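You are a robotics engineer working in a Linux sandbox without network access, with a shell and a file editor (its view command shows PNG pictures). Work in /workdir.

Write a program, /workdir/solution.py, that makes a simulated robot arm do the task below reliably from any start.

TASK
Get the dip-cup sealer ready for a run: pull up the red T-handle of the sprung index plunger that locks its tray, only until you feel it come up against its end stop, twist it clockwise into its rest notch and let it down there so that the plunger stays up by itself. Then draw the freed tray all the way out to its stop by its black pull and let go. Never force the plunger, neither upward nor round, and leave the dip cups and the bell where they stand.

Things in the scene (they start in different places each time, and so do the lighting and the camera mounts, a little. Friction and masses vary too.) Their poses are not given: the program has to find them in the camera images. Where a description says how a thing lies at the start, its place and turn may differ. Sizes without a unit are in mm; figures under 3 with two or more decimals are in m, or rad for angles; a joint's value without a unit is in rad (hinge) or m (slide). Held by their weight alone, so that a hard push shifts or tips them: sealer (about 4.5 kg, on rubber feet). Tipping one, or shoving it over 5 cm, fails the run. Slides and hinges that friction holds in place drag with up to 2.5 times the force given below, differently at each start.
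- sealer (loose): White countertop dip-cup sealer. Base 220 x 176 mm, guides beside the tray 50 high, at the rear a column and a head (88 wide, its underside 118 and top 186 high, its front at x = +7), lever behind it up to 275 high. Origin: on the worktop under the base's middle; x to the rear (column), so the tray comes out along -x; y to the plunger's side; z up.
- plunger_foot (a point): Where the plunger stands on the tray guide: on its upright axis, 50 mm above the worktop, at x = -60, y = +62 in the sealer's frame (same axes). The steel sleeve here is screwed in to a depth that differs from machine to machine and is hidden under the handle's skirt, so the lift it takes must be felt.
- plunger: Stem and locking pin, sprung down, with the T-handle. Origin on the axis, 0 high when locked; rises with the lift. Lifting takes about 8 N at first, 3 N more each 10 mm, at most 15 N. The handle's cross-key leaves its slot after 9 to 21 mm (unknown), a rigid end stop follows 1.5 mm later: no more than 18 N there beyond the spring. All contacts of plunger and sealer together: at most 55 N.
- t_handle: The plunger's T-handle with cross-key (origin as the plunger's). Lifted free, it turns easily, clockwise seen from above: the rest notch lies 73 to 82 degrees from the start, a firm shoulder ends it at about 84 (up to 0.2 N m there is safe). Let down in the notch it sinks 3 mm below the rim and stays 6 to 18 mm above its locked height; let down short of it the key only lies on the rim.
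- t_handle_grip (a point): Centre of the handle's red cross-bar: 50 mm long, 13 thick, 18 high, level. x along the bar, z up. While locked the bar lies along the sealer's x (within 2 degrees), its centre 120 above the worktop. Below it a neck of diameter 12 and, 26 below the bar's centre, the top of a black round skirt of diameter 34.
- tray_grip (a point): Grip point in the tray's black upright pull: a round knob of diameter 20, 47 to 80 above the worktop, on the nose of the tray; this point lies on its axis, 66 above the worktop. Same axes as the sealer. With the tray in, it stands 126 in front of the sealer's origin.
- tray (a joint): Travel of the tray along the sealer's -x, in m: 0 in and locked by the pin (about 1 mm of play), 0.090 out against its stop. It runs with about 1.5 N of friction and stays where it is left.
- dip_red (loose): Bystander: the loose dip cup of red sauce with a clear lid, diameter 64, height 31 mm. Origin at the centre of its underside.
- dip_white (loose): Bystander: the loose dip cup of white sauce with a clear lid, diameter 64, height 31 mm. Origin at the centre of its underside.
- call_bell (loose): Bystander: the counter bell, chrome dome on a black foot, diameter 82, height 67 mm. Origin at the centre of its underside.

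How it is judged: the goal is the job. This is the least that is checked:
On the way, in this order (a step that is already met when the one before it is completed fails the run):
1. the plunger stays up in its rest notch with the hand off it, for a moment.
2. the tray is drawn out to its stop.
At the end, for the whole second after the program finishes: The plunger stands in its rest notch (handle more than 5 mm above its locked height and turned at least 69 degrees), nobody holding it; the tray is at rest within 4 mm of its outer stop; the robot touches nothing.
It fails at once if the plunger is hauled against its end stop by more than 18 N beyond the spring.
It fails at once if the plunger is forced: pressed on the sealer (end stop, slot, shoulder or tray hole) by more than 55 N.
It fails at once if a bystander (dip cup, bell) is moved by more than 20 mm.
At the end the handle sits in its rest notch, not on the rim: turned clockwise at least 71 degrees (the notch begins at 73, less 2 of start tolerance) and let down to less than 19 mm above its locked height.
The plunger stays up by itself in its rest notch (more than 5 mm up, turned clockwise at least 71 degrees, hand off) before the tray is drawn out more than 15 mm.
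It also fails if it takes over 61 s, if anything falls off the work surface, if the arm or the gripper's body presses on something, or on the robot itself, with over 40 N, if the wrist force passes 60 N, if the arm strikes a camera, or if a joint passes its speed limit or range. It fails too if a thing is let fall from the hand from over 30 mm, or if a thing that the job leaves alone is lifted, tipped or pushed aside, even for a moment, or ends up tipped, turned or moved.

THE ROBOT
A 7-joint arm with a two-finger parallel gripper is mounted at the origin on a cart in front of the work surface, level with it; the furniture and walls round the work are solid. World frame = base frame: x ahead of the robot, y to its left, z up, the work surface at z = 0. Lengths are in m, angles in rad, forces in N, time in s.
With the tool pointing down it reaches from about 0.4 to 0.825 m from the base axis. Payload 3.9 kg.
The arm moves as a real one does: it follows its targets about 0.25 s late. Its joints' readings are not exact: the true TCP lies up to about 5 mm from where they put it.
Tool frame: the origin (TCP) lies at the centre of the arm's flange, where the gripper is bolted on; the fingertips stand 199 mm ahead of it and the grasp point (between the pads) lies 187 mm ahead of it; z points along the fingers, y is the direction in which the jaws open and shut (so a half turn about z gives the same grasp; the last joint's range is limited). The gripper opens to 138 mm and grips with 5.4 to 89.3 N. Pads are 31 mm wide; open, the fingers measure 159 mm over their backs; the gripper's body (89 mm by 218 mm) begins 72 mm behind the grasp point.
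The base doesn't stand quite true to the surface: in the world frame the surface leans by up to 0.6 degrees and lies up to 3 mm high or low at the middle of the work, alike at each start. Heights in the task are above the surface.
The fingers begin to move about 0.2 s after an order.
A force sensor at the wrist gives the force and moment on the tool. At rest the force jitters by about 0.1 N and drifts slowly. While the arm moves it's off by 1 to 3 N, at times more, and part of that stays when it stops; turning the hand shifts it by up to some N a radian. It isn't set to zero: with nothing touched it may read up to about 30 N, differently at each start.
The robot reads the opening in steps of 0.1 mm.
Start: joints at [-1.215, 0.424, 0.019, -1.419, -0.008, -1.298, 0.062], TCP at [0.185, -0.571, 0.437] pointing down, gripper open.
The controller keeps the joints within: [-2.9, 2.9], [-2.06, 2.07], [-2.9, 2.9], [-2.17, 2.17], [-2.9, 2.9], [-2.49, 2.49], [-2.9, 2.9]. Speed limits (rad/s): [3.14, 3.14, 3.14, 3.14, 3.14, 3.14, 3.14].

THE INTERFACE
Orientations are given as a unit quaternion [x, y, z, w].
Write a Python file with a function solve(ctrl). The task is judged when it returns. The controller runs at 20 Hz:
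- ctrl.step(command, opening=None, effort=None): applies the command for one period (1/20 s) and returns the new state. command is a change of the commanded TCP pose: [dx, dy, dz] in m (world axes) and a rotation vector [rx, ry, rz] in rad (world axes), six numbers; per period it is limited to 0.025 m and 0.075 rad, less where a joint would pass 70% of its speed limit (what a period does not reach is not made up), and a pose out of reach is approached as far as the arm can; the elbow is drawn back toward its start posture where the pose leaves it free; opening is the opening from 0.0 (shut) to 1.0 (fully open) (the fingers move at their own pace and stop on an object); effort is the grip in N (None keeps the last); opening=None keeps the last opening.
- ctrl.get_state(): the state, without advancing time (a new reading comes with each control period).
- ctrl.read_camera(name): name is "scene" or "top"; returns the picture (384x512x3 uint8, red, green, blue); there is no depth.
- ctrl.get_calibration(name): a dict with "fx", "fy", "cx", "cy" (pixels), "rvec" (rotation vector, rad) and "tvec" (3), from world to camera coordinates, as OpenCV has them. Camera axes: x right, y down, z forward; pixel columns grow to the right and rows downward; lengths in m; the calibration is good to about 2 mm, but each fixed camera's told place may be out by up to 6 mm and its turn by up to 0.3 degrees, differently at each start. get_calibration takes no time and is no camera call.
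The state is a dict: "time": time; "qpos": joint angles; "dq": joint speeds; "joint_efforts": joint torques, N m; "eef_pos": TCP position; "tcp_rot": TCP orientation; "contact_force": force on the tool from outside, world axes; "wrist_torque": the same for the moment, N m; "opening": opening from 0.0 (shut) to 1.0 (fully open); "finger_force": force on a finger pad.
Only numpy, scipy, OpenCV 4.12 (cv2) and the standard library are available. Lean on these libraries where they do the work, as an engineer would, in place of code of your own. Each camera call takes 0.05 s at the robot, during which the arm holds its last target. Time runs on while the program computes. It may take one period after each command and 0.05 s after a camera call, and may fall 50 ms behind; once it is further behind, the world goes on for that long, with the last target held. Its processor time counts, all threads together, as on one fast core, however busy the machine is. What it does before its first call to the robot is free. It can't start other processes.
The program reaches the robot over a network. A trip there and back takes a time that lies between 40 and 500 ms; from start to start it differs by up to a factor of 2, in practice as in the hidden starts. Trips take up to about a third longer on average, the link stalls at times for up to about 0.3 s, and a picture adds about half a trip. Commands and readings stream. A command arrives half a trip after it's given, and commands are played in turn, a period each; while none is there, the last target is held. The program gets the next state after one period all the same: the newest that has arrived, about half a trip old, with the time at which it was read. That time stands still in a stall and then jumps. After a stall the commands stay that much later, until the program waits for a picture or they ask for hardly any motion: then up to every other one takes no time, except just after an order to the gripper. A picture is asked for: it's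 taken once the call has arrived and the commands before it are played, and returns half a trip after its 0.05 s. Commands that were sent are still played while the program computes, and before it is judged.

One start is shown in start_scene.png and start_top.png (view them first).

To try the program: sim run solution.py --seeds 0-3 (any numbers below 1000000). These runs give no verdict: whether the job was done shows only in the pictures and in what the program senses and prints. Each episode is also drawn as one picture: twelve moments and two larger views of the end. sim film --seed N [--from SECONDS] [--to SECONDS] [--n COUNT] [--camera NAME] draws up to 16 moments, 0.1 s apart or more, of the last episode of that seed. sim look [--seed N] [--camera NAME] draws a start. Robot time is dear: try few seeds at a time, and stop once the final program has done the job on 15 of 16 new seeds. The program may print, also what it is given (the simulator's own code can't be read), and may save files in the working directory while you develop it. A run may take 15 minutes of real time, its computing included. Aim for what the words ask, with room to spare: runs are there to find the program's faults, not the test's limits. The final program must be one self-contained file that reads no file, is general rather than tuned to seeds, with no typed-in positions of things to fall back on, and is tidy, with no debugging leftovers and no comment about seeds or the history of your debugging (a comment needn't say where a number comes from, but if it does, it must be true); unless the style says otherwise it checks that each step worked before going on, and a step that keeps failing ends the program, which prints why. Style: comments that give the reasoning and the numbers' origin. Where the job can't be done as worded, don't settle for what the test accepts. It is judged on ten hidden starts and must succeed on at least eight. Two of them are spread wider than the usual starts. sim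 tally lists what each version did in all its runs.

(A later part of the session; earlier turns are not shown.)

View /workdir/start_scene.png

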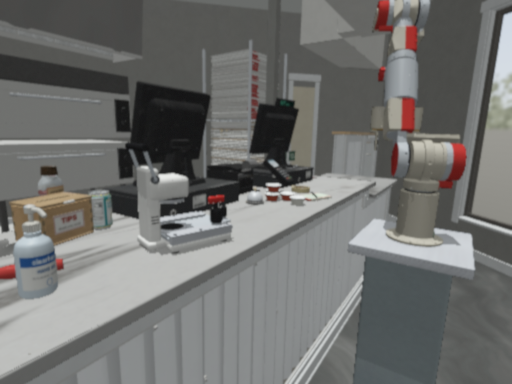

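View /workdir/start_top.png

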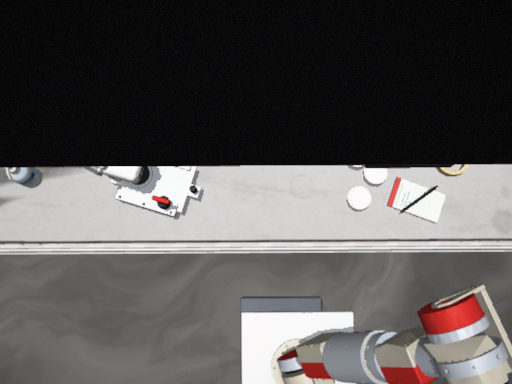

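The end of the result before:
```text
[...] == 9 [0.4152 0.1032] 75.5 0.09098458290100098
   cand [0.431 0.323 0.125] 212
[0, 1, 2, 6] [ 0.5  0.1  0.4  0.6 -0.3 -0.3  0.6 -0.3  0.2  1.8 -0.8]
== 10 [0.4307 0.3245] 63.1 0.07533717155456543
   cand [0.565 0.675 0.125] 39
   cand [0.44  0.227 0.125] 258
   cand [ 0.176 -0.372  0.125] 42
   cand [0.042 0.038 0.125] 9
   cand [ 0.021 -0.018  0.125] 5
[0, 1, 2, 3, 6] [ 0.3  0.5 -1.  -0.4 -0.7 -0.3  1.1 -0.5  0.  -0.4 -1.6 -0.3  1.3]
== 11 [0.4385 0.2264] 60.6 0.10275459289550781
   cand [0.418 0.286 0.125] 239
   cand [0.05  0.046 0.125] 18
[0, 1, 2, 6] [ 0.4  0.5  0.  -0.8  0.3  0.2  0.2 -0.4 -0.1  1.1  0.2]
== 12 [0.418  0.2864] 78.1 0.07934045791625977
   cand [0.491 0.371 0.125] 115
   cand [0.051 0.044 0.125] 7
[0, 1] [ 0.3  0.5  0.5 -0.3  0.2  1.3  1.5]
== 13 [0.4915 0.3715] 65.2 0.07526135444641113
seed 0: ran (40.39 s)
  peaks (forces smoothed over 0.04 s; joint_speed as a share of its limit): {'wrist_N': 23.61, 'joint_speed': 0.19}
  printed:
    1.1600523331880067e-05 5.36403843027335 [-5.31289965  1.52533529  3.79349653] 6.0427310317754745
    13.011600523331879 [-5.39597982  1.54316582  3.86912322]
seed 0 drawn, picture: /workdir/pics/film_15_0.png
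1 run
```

```bash
cd /workdir; python3 -c "import matplotlib; print(matplotlib.__version__)"; cat > dump.py <<'E'
import pickle,numpy as np,sys
from scipy.spatial.transform import Rotation as R
L=pickle.load(open('data/log.pkl','rb'))
np.set_printoptions(suppress=True,linewidth=220,precision=2,floatmode='fixed')
for i,s in enumerate(L):
    if i%int(sys.argv[1])==0 or i==len(L)-1:
        print(i,s['tag'],'%.2f'%s['time'],s['cp']*1e3,(s['eef_pos']-s['cp'])*1e3,np.degrees((R.from_quat(s['tcp_rot'])*R.from_quat(s['cr']).inv()).as_rotvec()),s['contact_force'],s['wrist_torque'],'%.1f %.1f'%(s['opening']*138,s['finger_force']))
print(L[-1]['qpos'])
E
python3 dump.py 6
```

View /workdir/pics/film_15_0.png

```text
0 w 0.19 [ 185.85 -571.01  428.27] [ 0.15 -0.09 -0.23] [-0.00 -0.01  0.01] [  7.20  13.52 -23.37] [ 0.39 -0.07  0.13] 138.0 0.0
6 w 0.49 [ 185.85 -571.01  428.27] [ 0.16 -0.04 -0.60] [ 0.04 -0.00  0.01] [  7.51  13.60 -24.61] [ 0.45 -0.08  0.12] 136.1 0.0
12 w 0.81 [ 185.85 -571.01  428.27] [ 0.19  0.08 -0.82] [0.09 0.01 0.01] [  7.40  14.52 -25.44] [ 0.51 -0.07  0.13] 65.2 0.0
18 w 1.11 [ 185.85 -571.01  428.27] [ 0.19  0.04 -0.69] [0.07 0.00 0.01] [  7.85  14.15 -25.08] [ 0.47 -0.07  0.12] 62.2 0.0
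24 fly 1.41 [ 197.94 -566.45  430.33] [-11.88  -4.53  -2.61] [ 0.06  0.01 -1.47] [  7.81  14.22 -24.63] [ 0.46 -0.08  0.12] 62.2 0.0
30 fly 1.71 [ 240.38 -548.01  437.72] [-47.69 -19.60  -6.76] [-0.06  0.30 -5.86] [  7.04  14.19 -25.07] [ 0.48 -0.00  0.12] 62.2 0.0
36 fly 2.00 [ 305.01 -511.80  449.60] [-76.06 -40.84  -6.05] [-0.72  0.03 -9.86] [  7.01  13.70 -24.56] [ 0.47 -0.03  0.12] 62.2 0.0
42 fly 2.30 [ 381.04 -453.59  465.04] [-92.24 -67.56  -9.59] [ -0.79  -0.15 -13.17] [  6.86  15.04 -23.65] [ 0.43 -0.05  0.11] 62.2 0.0
48 fly 2.61 [ 456.29 -371.54  483.12] [-91.82 -95.58 -12.63] [ -0.71  -0.32 -15.40] [  6.48  13.03 -25.11] [ 0.38 -0.07  0.10] 62.2 0.0
54 fly 2.91 [ 518.91 -268.08  502.89] [ -78.60 -122.51  -14.89] [ -0.59  -0.49 -17.07] [  7.43  12.64 -25.09] [ 0.33 -0.10  0.08] 62.2 0.0
60 fly 3.21 [ 559.72 -150.26  520.00] [ -54.23 -142.44  -12.54] [ -0.45  -0.62 -18.05] [  5.88  12.18 -24.45] [ 0.32 -0.14  0.04] 62.2 0.0
66 fly 3.50 [574.35 -28.33 520.00] [ -25.38 -156.68    5.03] [ -0.41  -0.73 -18.99] [  7.47  13.94 -25.71] [ 0.31 -0.19  0.02] 62.2 0.0
72 fly 3.81 [564.19  86.64 520.00] [   9.11 -146.30   13.43] [ -0.07  -1.37 -17.73] [  6.84  12.37 -25.11] [ 0.26 -0.18 -0.00] 62.2 0.0
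78 fly 4.11 [535.84 185.35 520.00] [  32.86 -125.12   13.73] [  0.21  -1.23 -15.83] [  6.94  11.82 -23.74] [ 0.25 -0.26 -0.05] 62.2 0.0
84 fly 4.40 [499.34 261.84 520.00] [ 45.18 -99.94  13.82] [  0.46  -1.19 -13.57] [  4.44  12.95 -24.63] [ 0.27 -0.28 -0.07] 62.2 0.0
90 fly 4.71 [465.82 313.56 520.00] [ 42.38 -67.35  13.90] [ 0.65 -1.14 -9.96] [  5.12  10.80 -23.89] [ 0.28 -0.30 -0.09] 62.2 0.0
96 fly 5.01 [445.38 339.91 520.00] [ 27.41 -35.80  14.08] [ 0.65 -1.10 -5.71] [  6.60  10.99 -24.56] [ 0.28 -0.32 -0.09] 62.2 0.0
102 down 5.31 [442.56 343.30 515.44] [ 5.63 -7.07 16.72] [ 0.56 -0.96 -1.19] [  6.06  11.09 -25.70] [ 0.31 -0.35 -0.10] 62.2 0.0
108 down 5.61 [442.56 343.30 484.79] [-0.86 -1.32 43.01] [ 0.54 -0.90 -0.08] [  5.72  11.61 -24.00] [ 0.29 -0.37 -0.10] 62.2 0.0
114 down 5.90 [442.56 343.30 438.50] [-0.84 -0.35 64.39] [ 0.58 -0.84  0.03] [  5.66   9.78 -23.31] [ 0.25 -0.35 -0.09] 62.2 0.0
120 down 6.18 [442.56 343.30 392.21] [-0.37  0.18 69.93] [ 0.54 -0.74  0.06] [  5.47  11.03 -23.46] [ 0.27 -0.37 -0.12] 62.2 0.0
126 down 6.48 [442.56 343.30 361.56] [-0.29  0.18 54.06] [ 0.53 -0.71  0.06] [  4.88  10.71 -24.57] [ 0.27 -0.37 -0.11] 62.2 0.0
132 settle 6.79 [442.56 343.30 357.00] [-0.46  0.22 22.11] [ 0.53 -0.69  0.07] [  5.38  10.85 -25.06] [ 0.26 -0.34 -0.10] 62.2 0.0
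138 settle 7.10 [442.56 343.30 357.00] [-0.60  0.34 10.37] [ 0.55 -0.72  0.09] [  5.59  11.49 -24.38] [ 0.28 -0.36 -0.10] 62.2 0.0
144 settle 7.41 [442.56 343.30 357.00] [-1.38 -0.24  8.12] [ 0.44 -0.60  0.10] [  5.73  11.31 -24.46] [ 0.26 -0.38 -0.12] 62.2 0.0
150 settle 7.71 [442.56 343.30 357.00] [-2.83  0.59  6.95] [ 0.39 -0.44  0.29] [  5.97  11.67 -25.02] [ 0.27 -0.38 -0.11] 62.2 0.0
156 settle 8.01 [442.56 343.30 357.00] [-1.64  1.34  8.53] [ 0.55 -0.62  0.27] [  5.67  10.76 -24.57] [ 0.24 -0.38 -0.10] 62.2 0.0
162 settle 8.31 [442.56 343.30 357.00] [-1.02  0.74  8.86] [ 0.55 -0.69  0.15] [  5.64  11.32 -24.32] [ 0.27 -0.36 -0.09] 62.2 0.0
168 settle 8.61 [442.56 343.30 357.00] [-0.72  0.40  8.93] [ 0.54 -0.71  0.10] [  5.69  11.16 -24.40] [ 0.27 -0.36 -0.11] 62.2 0.0
174 down2 8.90 [442.56 343.30 353.44] [-0.65  0.34 12.50] [ 0.55 -0.71  0.09] [  5.65  11.27 -24.40] [ 0.27 -0.37 -0.11] 62.2 0.0
180 down2 9.20 [442.56 343.30 342.37] [-0.24  0.67 21.61] [ 0.61 -0.78  0.09] [  5.70  10.74 -24.34] [ 0.25 -0.36 -0.10] 62.2 0.0
186 down2 9.45 [442.56 343.30 328.23] [ 1.34  2.02 30.42] [ 0.88 -1.09  0.08] [  6.04  11.57 -23.71] [ 0.29 -0.38 -0.11] 62.2 0.0
192 down2 9.81 [442.56 343.30 315.62] [-0.34  0.59 26.11] [ 0.58 -0.75  0.09] [  5.78  10.90 -24.26] [ 0.26 -0.37 -0.10] 62.2 0.0
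198 down2 10.10 [442.56 343.30 309.16] [-0.58  0.40 19.88] [ 0.55 -0.71  0.09] [  6.18  11.50 -24.19] [ 0.29 -0.37 -0.10] 62.2 0.0
204 settle2 10.38 [442.56 343.30 309.00] [-0.64  0.33 11.56] [ 0.54 -0.70  0.09] [  5.61  11.18 -24.59] [ 0.27 -0.35 -0.11] 62.2 0.0
210 settle2 10.68 [442.56 343.30 309.00] [-0.66  0.31  9.24] [ 0.54 -0.71  0.09] [  5.97  11.31 -24.14] [ 0.27 -0.38 -0.10] 62.2 0.0
216 settle2 11.01 [442.56 343.30 309.00] [-0.98  0.03  8.59] [ 0.50 -0.66  0.09] [  5.79  11.37 -24.41] [ 0.28 -0.37 -0.11] 62.2 0.0
222 settle2 11.29 [442.56 343.30 309.00] [-1.26 -0.23  8.20] [ 0.46 -0.62  0.09] [  5.36  11.15 -24.65] [ 0.27 -0.35 -0.10] 62.2 0.0
228 settle2 11.59 [442.56 343.30 309.00] [-1.54 -0.46  7.85] [ 0.43 -0.58  0.09] [  5.53  11.44 -24.50] [ 0.27 -0.38 -0.11] 62.2 0.0
234 close 11.91 [442.56 343.30 309.00] [-0.97  0.04  8.52] [ 0.51 -0.67  0.09] [  6.21  11.28 -24.57] [ 0.26 -0.38 -0.11] 62.2 0.0
240 close 12.21 [442.56 343.30 309.00] [-0.69  0.30  8.87] [ 0.56 -0.71  0.07] [  6.08  10.97 -23.98] [ 0.38 -0.17 -0.11] 23.7 0.9
246 close 12.50 [442.56 343.30 309.00] [-3.01  2.27  8.81] [ 0.64 -0.46  0.04] [  0.05  13.11 -20.69] [ 0.59  0.89 -0.10] 13.0 6.0
252 close 12.80 [442.56 343.30 309.00] [-3.09  2.28  8.82] [ 0.65 -0.46  0.04] [  0.25  13.10 -20.85] [ 0.59  0.86 -0.12] 13.0 6.0
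258 close 13.11 [442.56 343.30 309.00] [-3.01  2.32  8.82] [ 0.65 -0.47  0.04] [  0.19  12.74 -20.52] [ 0.55  0.92 -0.11] 13.0 6.0
264 close 13.41 [442.56 343.30 309.00] [-3.01  2.32  8.82] [ 0.65 -0.47  0.04] [  0.06  12.57 -20.46] [ 0.55  0.92 -0.11] 13.0 6.0
270 close 13.69 [442.56 343.30 309.00] [-3.01  2.33  8.81] [ 0.65 -0.47  0.04] [  0.09  12.72 -20.31] [ 0.55  0.94 -0.10] 13.0 6.0
276 close 14.01 [442.56 343.30 309.00] [-3.01  2.33  8.82] [ 0.65 -0.47  0.05] [ -0.07  12.66 -20.32] [ 0.53  0.95 -0.10] 13.0 6.0
282 centre 14.31 [442.56 343.30 309.00] [-3.00  2.33  8.82] [ 0.64 -0.46  0.05] [  0.11  12.75 -20.47] [ 0.57  0.91 -0.11] 13.0 6.0
288 centre 14.60 [442.56 343.30 309.00] [-3.00  2.33  8.82] [ 0.64 -0.46  0.05] [  0.11  12.85 -20.43] [ 0.56  0.89 -0.10] 13.0 6.0
294 centre 14.88 [442.55 343.31 309.00] [-3.01  2.33  8.82] [ 0.64 -0.46  0.05] [  0.03  12.74 -20.52] [ 0.56  0.91 -0.10] 13.0 6.0
300 c2 15.20 [442.55 343.31 309.00] [-3.01  2.33  8.82] [ 0.64 -0.46  0.05] [ -0.01  12.67 -20.48] [ 0.57  0.91 -0.10] 13.0 6.0
306 c2 15.48 [442.55 343.31 309.00] [-3.01  2.33  8.82] [ 0.65 -0.46  0.05] [ -0.03  12.77 -20.45] [ 0.56  0.91 -0.09] 13.0 6.0
312 c2 15.79 [442.55 343.31 309.00] [-3.01  2.33  8.82] [ 0.64 -0.46  0.05] [  0.17  12.76 -20.52] [ 0.55  0.90 -0.10] 13.0 6.0
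318 c2 16.10 [442.55 343.31 309.00] [-3.01  2.33  8.82] [ 0.65 -0.46  0.05] [  0.22  12.77 -20.39] [ 0.56  0.91 -0.10] 13.0 6.0
324 c2 16.40 [442.55 343.31 309.00] [-3.01  2.34  8.82] [ 0.64 -0.46  0.05] [ -0.01  12.69 -20.50] [ 0.56  0.90 -0.10] 13.0 6.0
330 grip 16.69 [442.55 343.31 309.00] [-3.01  2.33  8.82] [ 0.64 -0.46  0.05] [  0.02  12.83 -20.50] [ 0.55  0.90 -0.10] 13.0 6.0
336 grip 17.01 [442.55 343.31 309.00] [-3.07  2.33  8.83] [ 0.65 -0.45  0.04] [  0.17  12.50 -20.37] [ 0.56  0.96 -0.11] 12.7 50.0
342 grip 17.30 [442.55 343.31 309.00] [-3.10  2.30  8.83] [ 0.65 -0.46  0.04] [  0.14  12.60 -20.63] [ 0.57  0.93 -0.10] 12.7 50.0
348 grip 17.61 [442.55 343.31 309.00] [-3.14  2.28  8.83] [ 0.65 -0.46  0.04] [  0.20  12.77 -20.93] [ 0.58  0.91 -0.10] 12.7 50.0
354 grip 17.91 [442.55 343.31 309.00] [-3.16  2.26  8.84] [ 0.65 -0.46  0.04] [  0.28  12.76 -21.23] [ 0.61  0.89 -0.10] 12.7 50.0
360 lift 18.21 [442.55 343.31 309.10] [-3.19  2.24  8.75] [ 0.66 -0.46  0.04] [  0.32  12.82 -21.39] [ 0.60  0.85 -0.12] 12.7 50.0
366 lift 18.50 [442.55 343.31 309.70] [-3.20  2.22  8.16] [ 0.66 -0.46  0.04] [  0.49  12.70 -21.45] [ 0.61  0.83 -0.11] 12.7 50.0
372 lift 18.79 [442.55 343.31 310.30] [-3.08  2.21  7.67] [ 0.64 -0.45  0.06] [  0.43  13.03 -23.67] [ 0.68  0.85 -0.10] 12.7 50.0
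378 lift 19.11 [442.55 343.31 310.90] [-3.01  2.20  7.16] [ 0.63 -0.43  0.06] [  0.80  13.21 -25.22] [ 0.79  0.77 -0.10] 12.7 50.0
384 lift 19.41 [442.55 343.31 311.50] [-2.86  2.13  6.68] [ 0.61 -0.41  0.07] [  0.93  13.63 -26.99] [ 0.86  0.71 -0.09] 12.7 50.0
390 lift 19.71 [442.55 343.31 312.10] [-1.84  1.25  6.75] [ 0.55 -0.46  0.06] [  1.41  13.53 -27.54] [ 0.64  0.72 -0.10] 12.7 50.0
396 lift 19.99 [442.55 343.31 312.70] [-1.41  1.10  6.59] [ 0.51 -0.49  0.08] [  1.49  13.49 -28.18] [ 0.57  0.78 -0.10] 12.7 50.0
402 lift 20.29 [442.55 343.31 313.30] [-1.10  1.09  6.35] [ 0.44 -0.53  0.14] [  1.37  13.56 -28.84] [ 0.54  0.79 -0.11] 12.7 50.0
408 lift 20.58 [442.55 343.31 313.90] [-0.26 -0.11  6.66] [ 0.40 -0.64  0.07] [  3.06  13.29 -30.68] [ 0.41  0.57 -0.11] 12.7 49.9
414 lift 20.90 [442.55 343.31 314.50] [-0.28 -0.26  7.80] [ 0.46 -0.70  0.06] [  2.79  13.33 -32.54] [ 0.30  0.61 -0.09] 12.7 49.9
420 lift 21.20 [442.55 343.31 315.10] [-0.31 -0.28  8.12] [ 0.48 -0.72  0.06] [  2.66  13.33 -32.35] [ 0.25  0.65 -0.09] 12.7 49.9
426 lift 21.51 [442.55 343.31 315.70] [-0.29 -0.26  8.19] [ 0.49 -0.73  0.06] [  2.51  13.65 -32.84] [ 0.25  0.67 -0.10] 12.7 49.9
432 lift 21.81 [442.55 343.31 316.30] [-0.27 -0.23  8.21] [ 0.49 -0.74  0.06] [  2.82  13.66 -33.10] [ 0.22  0.66 -0.10] 12.7 49.9
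438 lift 22.11 [442.55 343.31 316.90] [-0.25 -0.22  8.22] [ 0.50 -0.74  0.07] [  2.76  13.48 -33.08] [ 0.21  0.67 -0.08] 12.7 49.9
444 lift 22.38 [442.55 343.31 317.50] [-0.40 -0.00  8.17] [ 0.51 -0.74  0.09] [  3.29  13.21 -33.25] [ 0.08  0.53 -0.08] 12.7 49.9
450 lift 22.71 [442.55 343.31 318.10] [-0.46  0.09  8.14] [ 0.52 -0.73  0.08] [  3.93  12.79 -33.50] [-0.00  0.44 -0.09] 12.7 49.9
456 lift 22.98 [442.55 343.31 318.70] [-0.49  0.14  8.21] [ 0.53 -0.73  0.08] [  3.91  12.72 -33.68] [-0.03  0.35 -0.10] 12.7 49.9
462 lift 23.31 [442.55 343.31 319.30] [-0.52  0.17  8.26] [ 0.54 -0.73  0.08] [  4.09  12.75 -33.81] [-0.05  0.31 -0.10] 12.7 49.9
468 lift 23.61 [442.55 343.31 319.90] [-0.53  0.19  8.26] [ 0.54 -0.73  0.08] [  4.47  12.57 -34.09] [-0.04  0.26 -0.09] 12.7 49.9
474 lift 23.90 [442.55 343.31 320.50] [-0.54  0.20  8.25] [ 0.54 -0.73  0.08] [  4.57  12.60 -34.26] [-0.02  0.22 -0.10] 12.7 49.9
480 lift 24.06 [442.55 343.31 321.10] [-0.54  0.20  7.95] [ 0.54 -0.72  0.08] [  4.58  12.63 -34.66] [-0.00  0.20 -0.10] 12.7 49.9
486 lift 24.50 [442.55 343.31 321.70] [-0.55  0.21  8.07] [ 0.54 -0.72  0.08] [  4.86  12.45 -34.61] [ 0.00  0.14 -0.11] 12.7 49.9
492 lift 24.81 [442.55 343.31 322.30] [-0.55  0.21  8.20] [ 0.54 -0.72  0.09] [  4.60  13.09 -34.64] [ 0.06  0.13 -0.09] 12.7 49.9
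498 lift 25.11 [442.55 343.31 322.90] [-0.56  0.21  8.23] [ 0.55 -0.72  0.09] [  4.97  13.05 -35.12] [ 0.09  0.10 -0.10] 12.7 49.9
504 lift 25.41 [442.55 343.31 323.50] [-0.56  0.22  8.23] [ 0.55 -0.72  0.09] [  5.19  13.35 -35.18] [ 0.11  0.05 -0.10] 12.7 49.9
510 lift 25.71 [442.55 343.31 324.10] [-0.56  0.22  8.23] [ 0.55 -0.72  0.09] [  5.17  13.22 -35.09] [ 0.12  0.01 -0.09] 12.7 49.9
516 lift 26.00 [442.55 343.31 324.70] [-0.57  0.22  8.21] [ 0.55 -0.72  0.09] [  5.45  13.30 -35.00] [ 0.17 -0.01 -0.10] 12.7 49.9
522 lift 26.31 [442.55 343.31 325.30] [-0.58  0.22  8.18] [ 0.55 -0.72  0.09] [  5.64  13.29 -35.55] [ 0.19 -0.05 -0.10] 12.7 49.9
528 lift 26.61 [442.55 343.31 325.90] [-0.58  0.22  8.24] [ 0.55 -0.72  0.10] [  5.59  13.29 -35.56] [ 0.20 -0.09 -0.10] 12.7 49.9
534 lift 26.91 [442.55 343.31 326.50] [-0.69  0.45  8.23] [ 0.55 -0.72  0.38] [  6.11  13.23 -36.08] [ 0.11 -0.23 -0.10] 12.7 49.8
540 lift 27.21 [442.55 343.31 327.10] [-0.69  0.44  8.18] [ 0.56 -0.71  0.18] [  6.35  13.28 -36.17] [ 0.14 -0.25 -0.10] 12.7 49.8
546 lift 27.51 [442.55 343.31 327.70] [-0.70  0.45  8.15] [ 0.56 -0.71  0.12] [  6.93  13.66 -36.09] [ 0.16 -0.29 -0.09] 12.7 49.8
552 lift 27.81 [442.55 343.31 328.30] [-0.70  0.45  8.18] [ 0.57 -0.72  0.10] [  6.65  13.50 -36.37] [ 0.14 -0.29 -0.08] 12.7 49.8
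558 lift 28.09 [442.55 343.31 328.90] [-0.68  0.45  8.15] [ 0.57 -0.73  0.09] [  6.61  13.55 -36.65] [ 0.14 -0.29 -0.09] 12.7 49.8
564 lift 28.41 [442.55 343.31 329.50] [-0.68  0.47  8.18] [ 0.58 -0.73  0.09] [  6.59  13.47 -36.65] [ 0.14 -0.28 -0.09] 12.7 49.8
570 lift 28.71 [442.55 343.31 330.10] [-0.67  0.49  8.15] [ 0.59 -0.74  0.08] [  6.91  13.73 -36.99] [ 0.13 -0.29 -0.09] 12.7 49.8
576 lift 29.01 [442.55 343.31 330.70] [-0.66  0.50  8.03] [ 0.59 -0.74  0.08] [  6.99  13.70 -36.92] [ 0.14 -0.29 -0.09] 12.7 49.8
582 lift 29.31 [442.55 343.31 331.30] [-0.74  0.82  8.17] [ 0.63 -0.75  0.11] [  6.78  13.63 -37.19] [ 0.19 -0.27 -0.10] 12.7 49.9
588 lift 29.61 [442.55 343.31 331.90] [-0.68  0.72  8.25] [ 0.60 -0.74  0.12] [  6.90  14.42 -37.84] [ 0.35 -0.31 -0.08] 12.7 49.9
594 lift 29.91 [442.55 343.31 332.50] [-0.69  0.65  8.26] [ 0.59 -0.73  0.12] [  7.26  14.79 -38.04] [ 0.46 -0.36 -0.10] 12.7 49.9
600 lift 30.15 [442.55 343.31 333.10] [-0.68  0.61  8.13] [ 0.58 -0.73  0.10] [  7.27  14.79 -37.76] [ 0.52 -0.40 -0.09] 12.7 49.9
606 lift 30.51 [442.55 343.31 333.70] [-0.59  0.40  8.12] [ 0.55 -0.73  0.10] [  7.97  14.72 -38.10] [ 0.50 -0.52 -0.09] 12.7 49.9
612 lift 30.81 [442.55 343.31 334.30] [-0.60  0.39  8.21] [ 0.55 -0.73  0.10] [  7.99  14.90 -37.92] [ 0.52 -0.55 -0.09] 12.7 49.9
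618 lift 31.10 [442.55 343.31 334.90] [-0.59  0.41  8.15] [ 0.55 -0.73  0.10] [  8.30  15.02 -38.46] [ 0.59 -0.62 -0.09] 12.7 49.9
624 lift 31.41 [442.55 343.31 335.50] [-0.51  0.37  7.93] [ 0.54 -0.74  0.10] [  9.14  14.98 -39.57] [ 0.49 -0.76 -0.10] 12.7 49.9
630 lift 31.70 [442.55 343.31 336.10] [-0.41  0.30  7.68] [ 0.53 -0.74  0.10] [  9.59  14.98 -40.38] [ 0.44 -0.86 -0.08] 12.7 49.9
636 lift 32.00 [442.55 343.31 336.70] [-0.23  0.07  7.46] [ 0.50 -0.75  0.09] [ 10.03  14.96 -41.21] [ 0.40 -0.93 -0.10] 12.7 49.9
642 lift 32.31 [442.55 343.31 337.30] [-0.10  0.08  7.26] [ 0.51 -0.76  0.09] [ 10.53  15.23 -41.93] [ 0.52 -0.94 -0.09] 12.7 49.9
648 lift 32.60 [442.55 343.31 337.90] [-0.02  0.10  7.21] [ 0.52 -0.78  0.09] [ 10.53  15.29 -42.21] [ 0.47 -1.01 -0.09] 12.7 49.9
654 lift 32.89 [442.55 343.31 338.50] [0.09 0.16 7.19] [ 0.54 -0.81  0.08] [ 10.64  15.51 -42.42] [ 0.57 -1.06 -0.08] 12.7 49.9
660 lift 33.20 [442.55 343.31 339.10] [0.29 0.18 7.26] [ 0.57 -0.84  0.07] [ 11.17  15.76 -42.30] [ 0.61 -1.13 -0.11] 12.7 49.9
666 hold 33.50 [442.55 343.31 339.60] [0.31 0.10 7.07] [ 0.55 -0.84  0.07] [ 11.59  15.92 -43.71] [ 0.64 -1.18 -0.10] 12.6 50.0
672 hold 33.80 [442.55 343.31 339.60] [ 0.33 -0.10  7.17] [ 0.52 -0.81  0.06] [ 12.04  15.58 -44.84] [ 0.61 -1.25 -0.10] 12.6 50.0
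678 hold 34.11 [442.55 343.31 339.60] [ 0.36 -0.16  7.19] [ 0.52 -0.81  0.05] [ 11.75  15.81 -45.00] [ 0.64 -1.26 -0.09] 12.6 50.0
684 hold 34.39 [442.55 343.31 339.60] [ 0.36 -0.17  7.19] [ 0.52 -0.81  0.05] [ 11.80  15.72 -45.00] [ 0.65 -1.26 -0.09] 12.6 50.0
690 hold 34.71 [442.55 343.31 339.60] [ 0.37 -0.17  7.20] [ 0.52 -0.81  0.05] [ 11.85  15.71 -45.01] [ 0.64 -1.25 -0.11] 12.6 50.0
696 hold 35.01 [442.55 343.31 339.60] [ 0.37 -0.18  7.20] [ 0.52 -0.81  0.05] [ 11.90  15.70 -45.06] [ 0.66 -1.26 -0.10] 12.6 50.0
702 hold 35.31 [442.55 343.31 339.60] [ 0.38 -0.19  7.20] [ 0.52 -0.81  0.05] [ 11.68  15.78 -44.94] [ 0.65 -1.26 -0.09] 12.6 50.0
708 lower 35.60 [442.55 343.31 339.30] [ 0.37 -0.18  7.49] [ 0.52 -0.81  0.05] [ 11.78  15.68 -44.97] [ 0.64 -1.25 -0.10] 12.6 50.0
714 lower 35.91 [442.55 343.31 338.70] [ 0.38 -0.19  8.10] [ 0.52 -0.81  0.03] [ 11.77  15.60 -45.06] [ 0.66 -1.25 -0.08] 12.6 50.0
720 lower 36.20 [442.55 343.31 338.10] [ 0.38 -0.20  8.70] [ 0.52 -0.81  0.03] [ 11.80  15.58 -44.87] [ 0.65 -1.26 -0.10] 12.6 50.0
726 lower 36.51 [442.55 343.31 337.50] [ 0.38 -0.19  9.30] [ 0.52 -0.81  0.03] [ 11.78  15.63 -44.94] [ 0.67 -1.26 -0.10] 12.6 50.0
732 lower 36.81 [442.55 343.31 336.90] [ 0.38 -0.19  9.91] [ 0.52 -0.81  0.03] [ 11.76  15.63 -44.95] [ 0.64 -1.25 -0.09] 12.6 50.0
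738 lower 37.11 [442.55 343.31 336.30] [ 0.40 -0.19 10.50] [ 0.53 -0.82  0.03] [ 11.46  15.38 -44.62] [ 0.61 -1.18 -0.09] 12.6 50.0
744 lower 37.41 [442.55 343.31 335.70] [ 0.43 -0.17 11.09] [ 0.54 -0.83  0.03] [ 11.13  15.05 -44.11] [ 0.48 -1.04 -0.11] 12.6 50.0
750 hold2 37.71 [442.55 343.31 335.60] [ 0.51 -0.15 11.20] [ 0.56 -0.87  0.03] [ 10.59  14.42 -43.66] [ 0.37 -1.00 -0.10] 12.6 49.9
756 hold2 38.00 [442.55 343.31 335.60] [ 0.52 -0.13 11.20] [ 0.57 -0.87  0.03] [ 10.49  14.30 -43.43] [ 0.34 -0.97 -0.10] 12.6 49.9
762 hold2 38.31 [442.55 343.31 335.60] [ 0.52 -0.14 11.20] [ 0.57 -0.87  0.03] [ 10.47  14.18 -43.48] [ 0.33 -0.95 -0.10] 12.6 49.9
768 hold2 38.60 [442.55 343.31 335.60] [ 0.52 -0.14 11.20] [ 0.57 -0.87  0.02] [ 10.40  14.28 -43.43] [ 0.34 -0.95 -0.09] 12.6 49.9
774 hold2 38.81 [442.55 343.31 335.60] [ 0.53 -0.13 11.20] [ 0.57 -0.87  0.02] [ 10.41  14.28 -43.45] [ 0.34 -0.95 -0.10] 12.6 49.9
775 hold2 38.96 [442.55 343.31 335.60] [ 0.52 -0.14 11.20] [ 0.57 -0.87  0.03] [ 10.58  14.30 -43.39] [ 0.34 -0.95 -0.11] 12.6 49.9
[ 0.74  0.42 -0.02 -1.67  0.01 -1.03 -0.34]
Traceback (most recent call last):
  File "<string>", line 1, in <module>
    import matplotlib; print(matplotlib.__version__)
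    ^^^^^^^^^^^^^^^^^
ModuleNotFoundError: No module named 'matplotlib'
```

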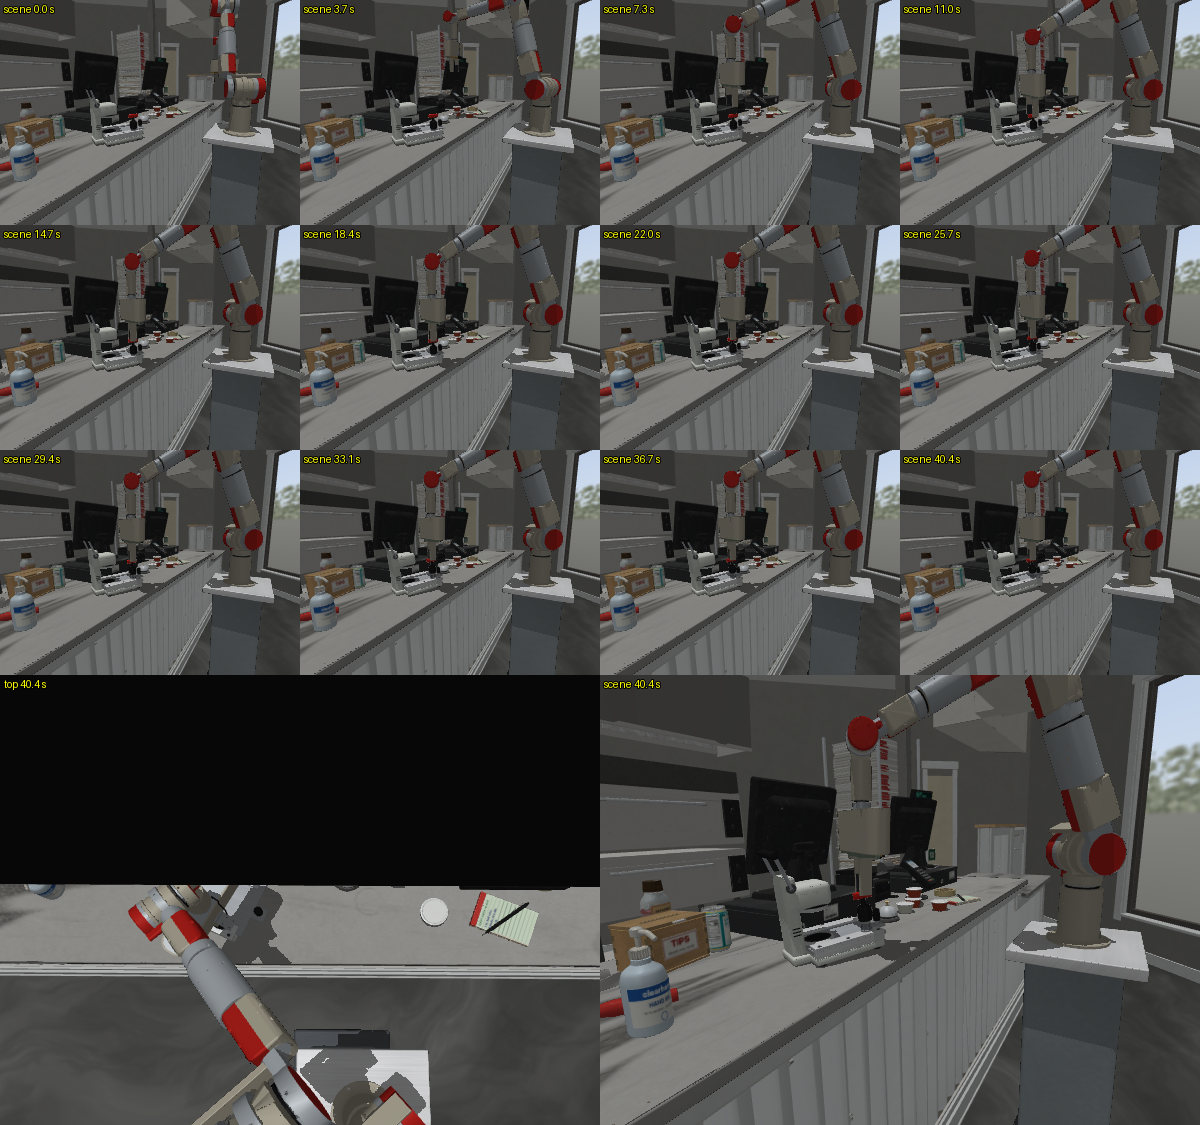

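```bash
cd /workdir; cp data/log.pkl data/log1.pkl; cat > kin.py <<'E'
import pickle,numpy as np
from scipy.spatial.transform import Rotation as R
from scipy.optimize import least_squares
L=pickle.load(open('data/log1.pkl','rb'))[:220:3]
def fk(q,p):
    T=np.eye(3);x=np.zeros(3)
    for a,s,d,qq in zip('zyzyzyz',[1,1,1,-1,1,-1,1],[p[0],0,p[1],0,p[2],0,p[3]],q):
        x=x+T[:,2]*d;T=T@R.from_euler(a,s*qq).as_matrix()
    return x,T
f=least_squares(lambda p:np.concatenate([fk(s['qpos'],p)[0]-s['eef_pos'] for s in L]),[.4,.4,.4,.2]);print(f.x,np.abs(f.fun).max())
p=f.x
dmin=np.sqrt(p[1]**2+p[2]**2+2*p[1]*p[2]*np.cos(2.17));print(dmin)
for z in(.257,.31,.36,.45): print(z,np.sqrt(dmin**2-(z+p[3]-p[0])**2))
print(fk([-1.215, 0.424, 0.019, -1.419, -0.008, -1.298, 0.062],p))
L=pickle.load(open('data/log1.pkl','rb'))
np.set_printoptions(suppress=True,linewidth=220,precision=2,floatmode='fixed')
for i in list(range(130,175,3))+list(range(355,425,4))+list(range(660,775,8)): print(i,L[i]['tag'],(L[i]['qpos']-L[230]['qpos'])*1e3,L[i]['joint_efforts'])
E
python3 kin.py
```

```text
[0.81856571 0.6252113  0.36745429 0.85931688] 0.041552229017943365
0.5165034702125938
0.257 0.4220427383671441
0.31 0.37914304496323925
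0.36 0.32584402883083946
0.45 0.1610562627469107
(array([ 0.21963075, -0.57090657,  0.43033342]), array([[-3.08165781e-01,  9.51332607e-01,  3.48226853e-04],
       [ 9.51332442e-01,  3.08165941e-01, -5.81709400e-04],
       [-6.60710776e-04,  1.52016570e-04, -9.99999770e-01]]))
130 settle [-188.79  -95.86  252.47   51.60  -92.49 -158.36   87.14] [  1.92 -16.22  -2.97   5.98   0.14   0.72  -0.12]
133 settle [-173.92  -82.80  233.42   35.09  -90.20 -127.65   84.49] [  1.95 -16.87  -3.06   6.03   0.14   0.75  -0.10]
136 settle [-161.73  -76.49  217.57   29.55  -86.34 -114.14   80.52] [  1.98 -16.56  -3.19   5.77   0.18   0.78  -0.18]
139 settle [-151.45  -73.80  204.08   29.14  -81.88 -109.55   76.12] [  1.98 -16.31  -3.24   6.12   0.17   0.69  -0.12]
142 settle [-141.44  -72.02  190.78   29.13  -76.92 -108.09   71.36] [  1.90 -16.34  -3.35   8.59   0.15   0.65  -0.16]
145 settle [-131.60  -70.52  177.68   29.13  -71.83 -107.63   66.49] [  1.97 -16.35  -3.28  12.84   0.15   0.66  -0.08]
148 settle [-122.83  -69.24  167.11   29.14  -67.24 -107.50   62.09] [  2.04 -16.29  -3.32  18.25   0.12   0.74  -0.10]
151 settle [-114.53  -68.05  159.78   32.42  -62.89 -107.48   57.89] [  2.07 -16.28  -3.35  18.13   0.15   0.76  -0.13]
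154 settle [-106.05  -66.98  151.67   36.51  -58.10 -107.20   53.75] [  1.18 -16.34  -4.30  18.28   0.09   0.76  -0.09]
157 settle [-100.69  -65.97  138.30   38.93  -55.25 -107.48   50.48] [  2.25 -16.53  -3.34  18.35   0.18   0.68  -0.11]
160 settle [ -92.20  -64.81  125.98   41.30  -50.82 -107.50   46.54] [  1.90 -16.48  -3.60  18.43   0.13   0.68  -0.14]
163 settle [ -85.29  -63.78  116.42   43.06  -47.19 -107.50   43.19] [  1.95 -16.44  -3.63  18.49   0.17   0.67  -0.12]
166 settle [ -79.44  -62.85  108.12   44.55  -43.92 -107.50   40.16] [  1.97 -16.58  -3.84  18.42   0.10   0.75  -0.10]
169 settle [ -73.58  -61.91   99.98   45.99  -40.64 -107.49   37.11] [  1.98 -16.59  -3.90  18.46   0.08   0.62  -0.20]
172 down2 [ -67.73  -60.95   91.95   47.40  -37.35 -107.50   34.06] [  1.87 -16.59  -3.82  18.41   0.08   0.58  -0.11]
355 grip [ 32.91   5.48 -39.28  10.03  25.92  -3.18 -16.10] [ -0.27 -15.43  -7.58  18.80  -0.79   0.31  -0.20]
359 grip [ 33.14   5.50 -39.62  10.02  26.10  -3.15 -16.24] [ -0.28 -15.25  -7.62  18.86  -0.75   0.31  -0.13]
363 lift [ 33.36   5.49 -39.90  10.03  26.27  -3.12 -16.39] [ -0.26 -15.16  -7.64  18.90  -0.77   0.31  -0.10]
367 lift [ 33.60   5.50 -40.21  10.03  26.43  -3.08 -16.54] [ -0.31 -15.74  -7.62  19.31  -0.76   0.12  -0.18]
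371 lift [ 33.68   5.67 -40.64  10.58  26.65  -3.73 -17.17] [ -0.45 -16.30  -7.74  19.18  -1.03   0.19  -0.18]
375 lift [ 33.73   5.76 -40.74  10.89  26.71  -4.29 -17.27] [ -0.18 -17.33  -8.02  19.24  -0.86   0.05  -0.25]
379 lift [ 33.73   5.83 -40.82  11.16  26.76  -4.77 -17.38] [ -0.04 -18.22  -8.06  19.42  -0.94   0.12  -0.09]
383 lift [ 33.77   5.93 -41.10  11.56  26.87  -5.34 -17.81] [ -0.07 -19.40  -8.25  19.74  -0.99   0.02  -0.20]
387 lift [ 33.65   5.99 -42.71  12.50  26.56  -6.35 -19.17] [ -1.07 -21.95  -7.78  20.07  -1.69   0.00  -0.21]
391 lift [ 33.65   6.09 -44.08  13.70  26.61  -7.45 -20.22] [ -2.52 -26.09  -7.89  20.41  -2.75   0.19  -0.15]
395 lift [ 33.64   6.14 -44.60  14.53  26.49  -8.27 -20.61] [ -3.86 -30.87  -7.93  20.76  -3.41   0.18  -0.06]
399 lift [ 33.63   6.17 -44.65  15.27  24.58  -9.18 -20.84] [ -5.00 -36.90  -8.34  20.87  -3.32   0.13  -0.12]
403 lift [ 33.50   6.20 -44.57  15.85  24.46  -9.86 -21.03] [ -5.25 -43.21  -8.67  21.10  -3.47   0.13  -0.13]
407 lift [ 32.63   5.56 -45.71  16.09  23.23 -10.32 -21.16] [ -4.57 -46.00  -7.58  21.66  -3.10   0.05  -0.18]
411 lift [ 32.30   3.56 -45.96  16.14  22.90 -10.96 -21.18] [ -4.34 -46.78  -7.10  21.90  -2.89  -0.12  -0.18]
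415 lift [ 32.30   2.27 -45.93  17.43  22.91 -12.66 -21.20] [ -3.68 -47.04  -6.62  21.97  -2.54   0.09  -0.14]
419 lift [ 32.29   1.51 -45.96  17.78  22.89 -13.58 -21.20] [ -3.03 -47.25  -6.29  22.12  -2.30   0.11  -0.12]
423 lift [ 32.28   0.99 -45.95  18.32  22.91 -14.44 -21.23] [ -2.32 -47.31  -5.97  22.22  -1.92   0.22  -0.10]
660 lift [ 31.38 -22.32 -44.69  46.62  21.21 -63.48 -20.01] [ -2.43 -52.49  -1.17  21.95  -2.02  -2.65   0.24]
668 hold [ 31.35 -22.63 -44.70  47.13  20.87 -64.75 -19.98] [ -2.63 -53.94  -1.08  22.52  -1.75  -2.77   0.20]
676 hold [ 30.94 -22.73 -44.71  47.15  20.80 -65.52 -19.99] [ -2.18 -54.33  -0.96  22.86  -1.87  -2.71   0.17]
684 hold [ 30.92 -22.74 -44.71  47.15  20.81 -65.53 -20.01] [ -2.23 -54.28  -0.95  22.98  -1.95  -2.74   0.22]
692 hold [ 30.89 -22.75 -44.70  47.15  20.81 -65.53 -20.01] [ -2.23 -54.26  -0.93  22.95  -1.94  -2.77   0.16]
700 hold [ 30.88 -22.75 -44.71  47.14  20.83 -65.53 -20.01] [ -2.24 -54.40  -0.85  22.89  -1.86  -2.82   0.13]
708 lower [ 30.86 -22.75 -44.69  47.14  20.84 -65.53 -20.02] [ -2.18 -54.32  -0.78  22.90  -2.01  -2.74   0.16]
716 lower [ 30.85 -22.75 -44.69  47.14  20.84 -65.53 -19.72] [ -2.31 -53.00  -0.87  22.12  -1.95  -2.38   0.12]
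724 lower [ 30.85 -22.75 -44.69  47.15  20.84 -65.53 -19.71] [ -2.21 -51.26  -0.80  21.05  -1.85  -1.72   0.13]
732 lower [ 30.85 -22.76 -44.70  47.16  20.84 -65.53 -19.70] [ -2.15 -49.32  -0.87  19.84  -1.91  -0.95   0.19]
740 lower [ 30.85 -22.77 -44.70  47.10  20.83 -65.17 -19.71] [ -2.11 -47.31  -0.89  18.65  -1.88  -0.52   0.11]
748 hold2 [ 30.84 -22.81 -44.75  47.06  20.77 -64.29 -19.66] [ -2.08 -45.42  -0.99  17.54  -1.80  -0.41   0.13]
756 hold2 [ 30.85 -22.85 -44.76  46.96  20.77 -63.99 -19.68] [ -2.04 -44.68  -1.02  17.05  -1.77  -0.19   0.05]
764 hold2 [ 30.83 -22.85 -44.77  46.96  20.78 -63.96 -19.67] [ -2.05 -44.79  -1.00  17.07  -1.84  -0.19   0.11]
772 hold2 [ 30.83 -22.85 -44.77  46.97  20.78 -63.96 -19.66] [ -2.10 -44.80  -1.10  17.09  -1.80  -0.27   0.15]
```

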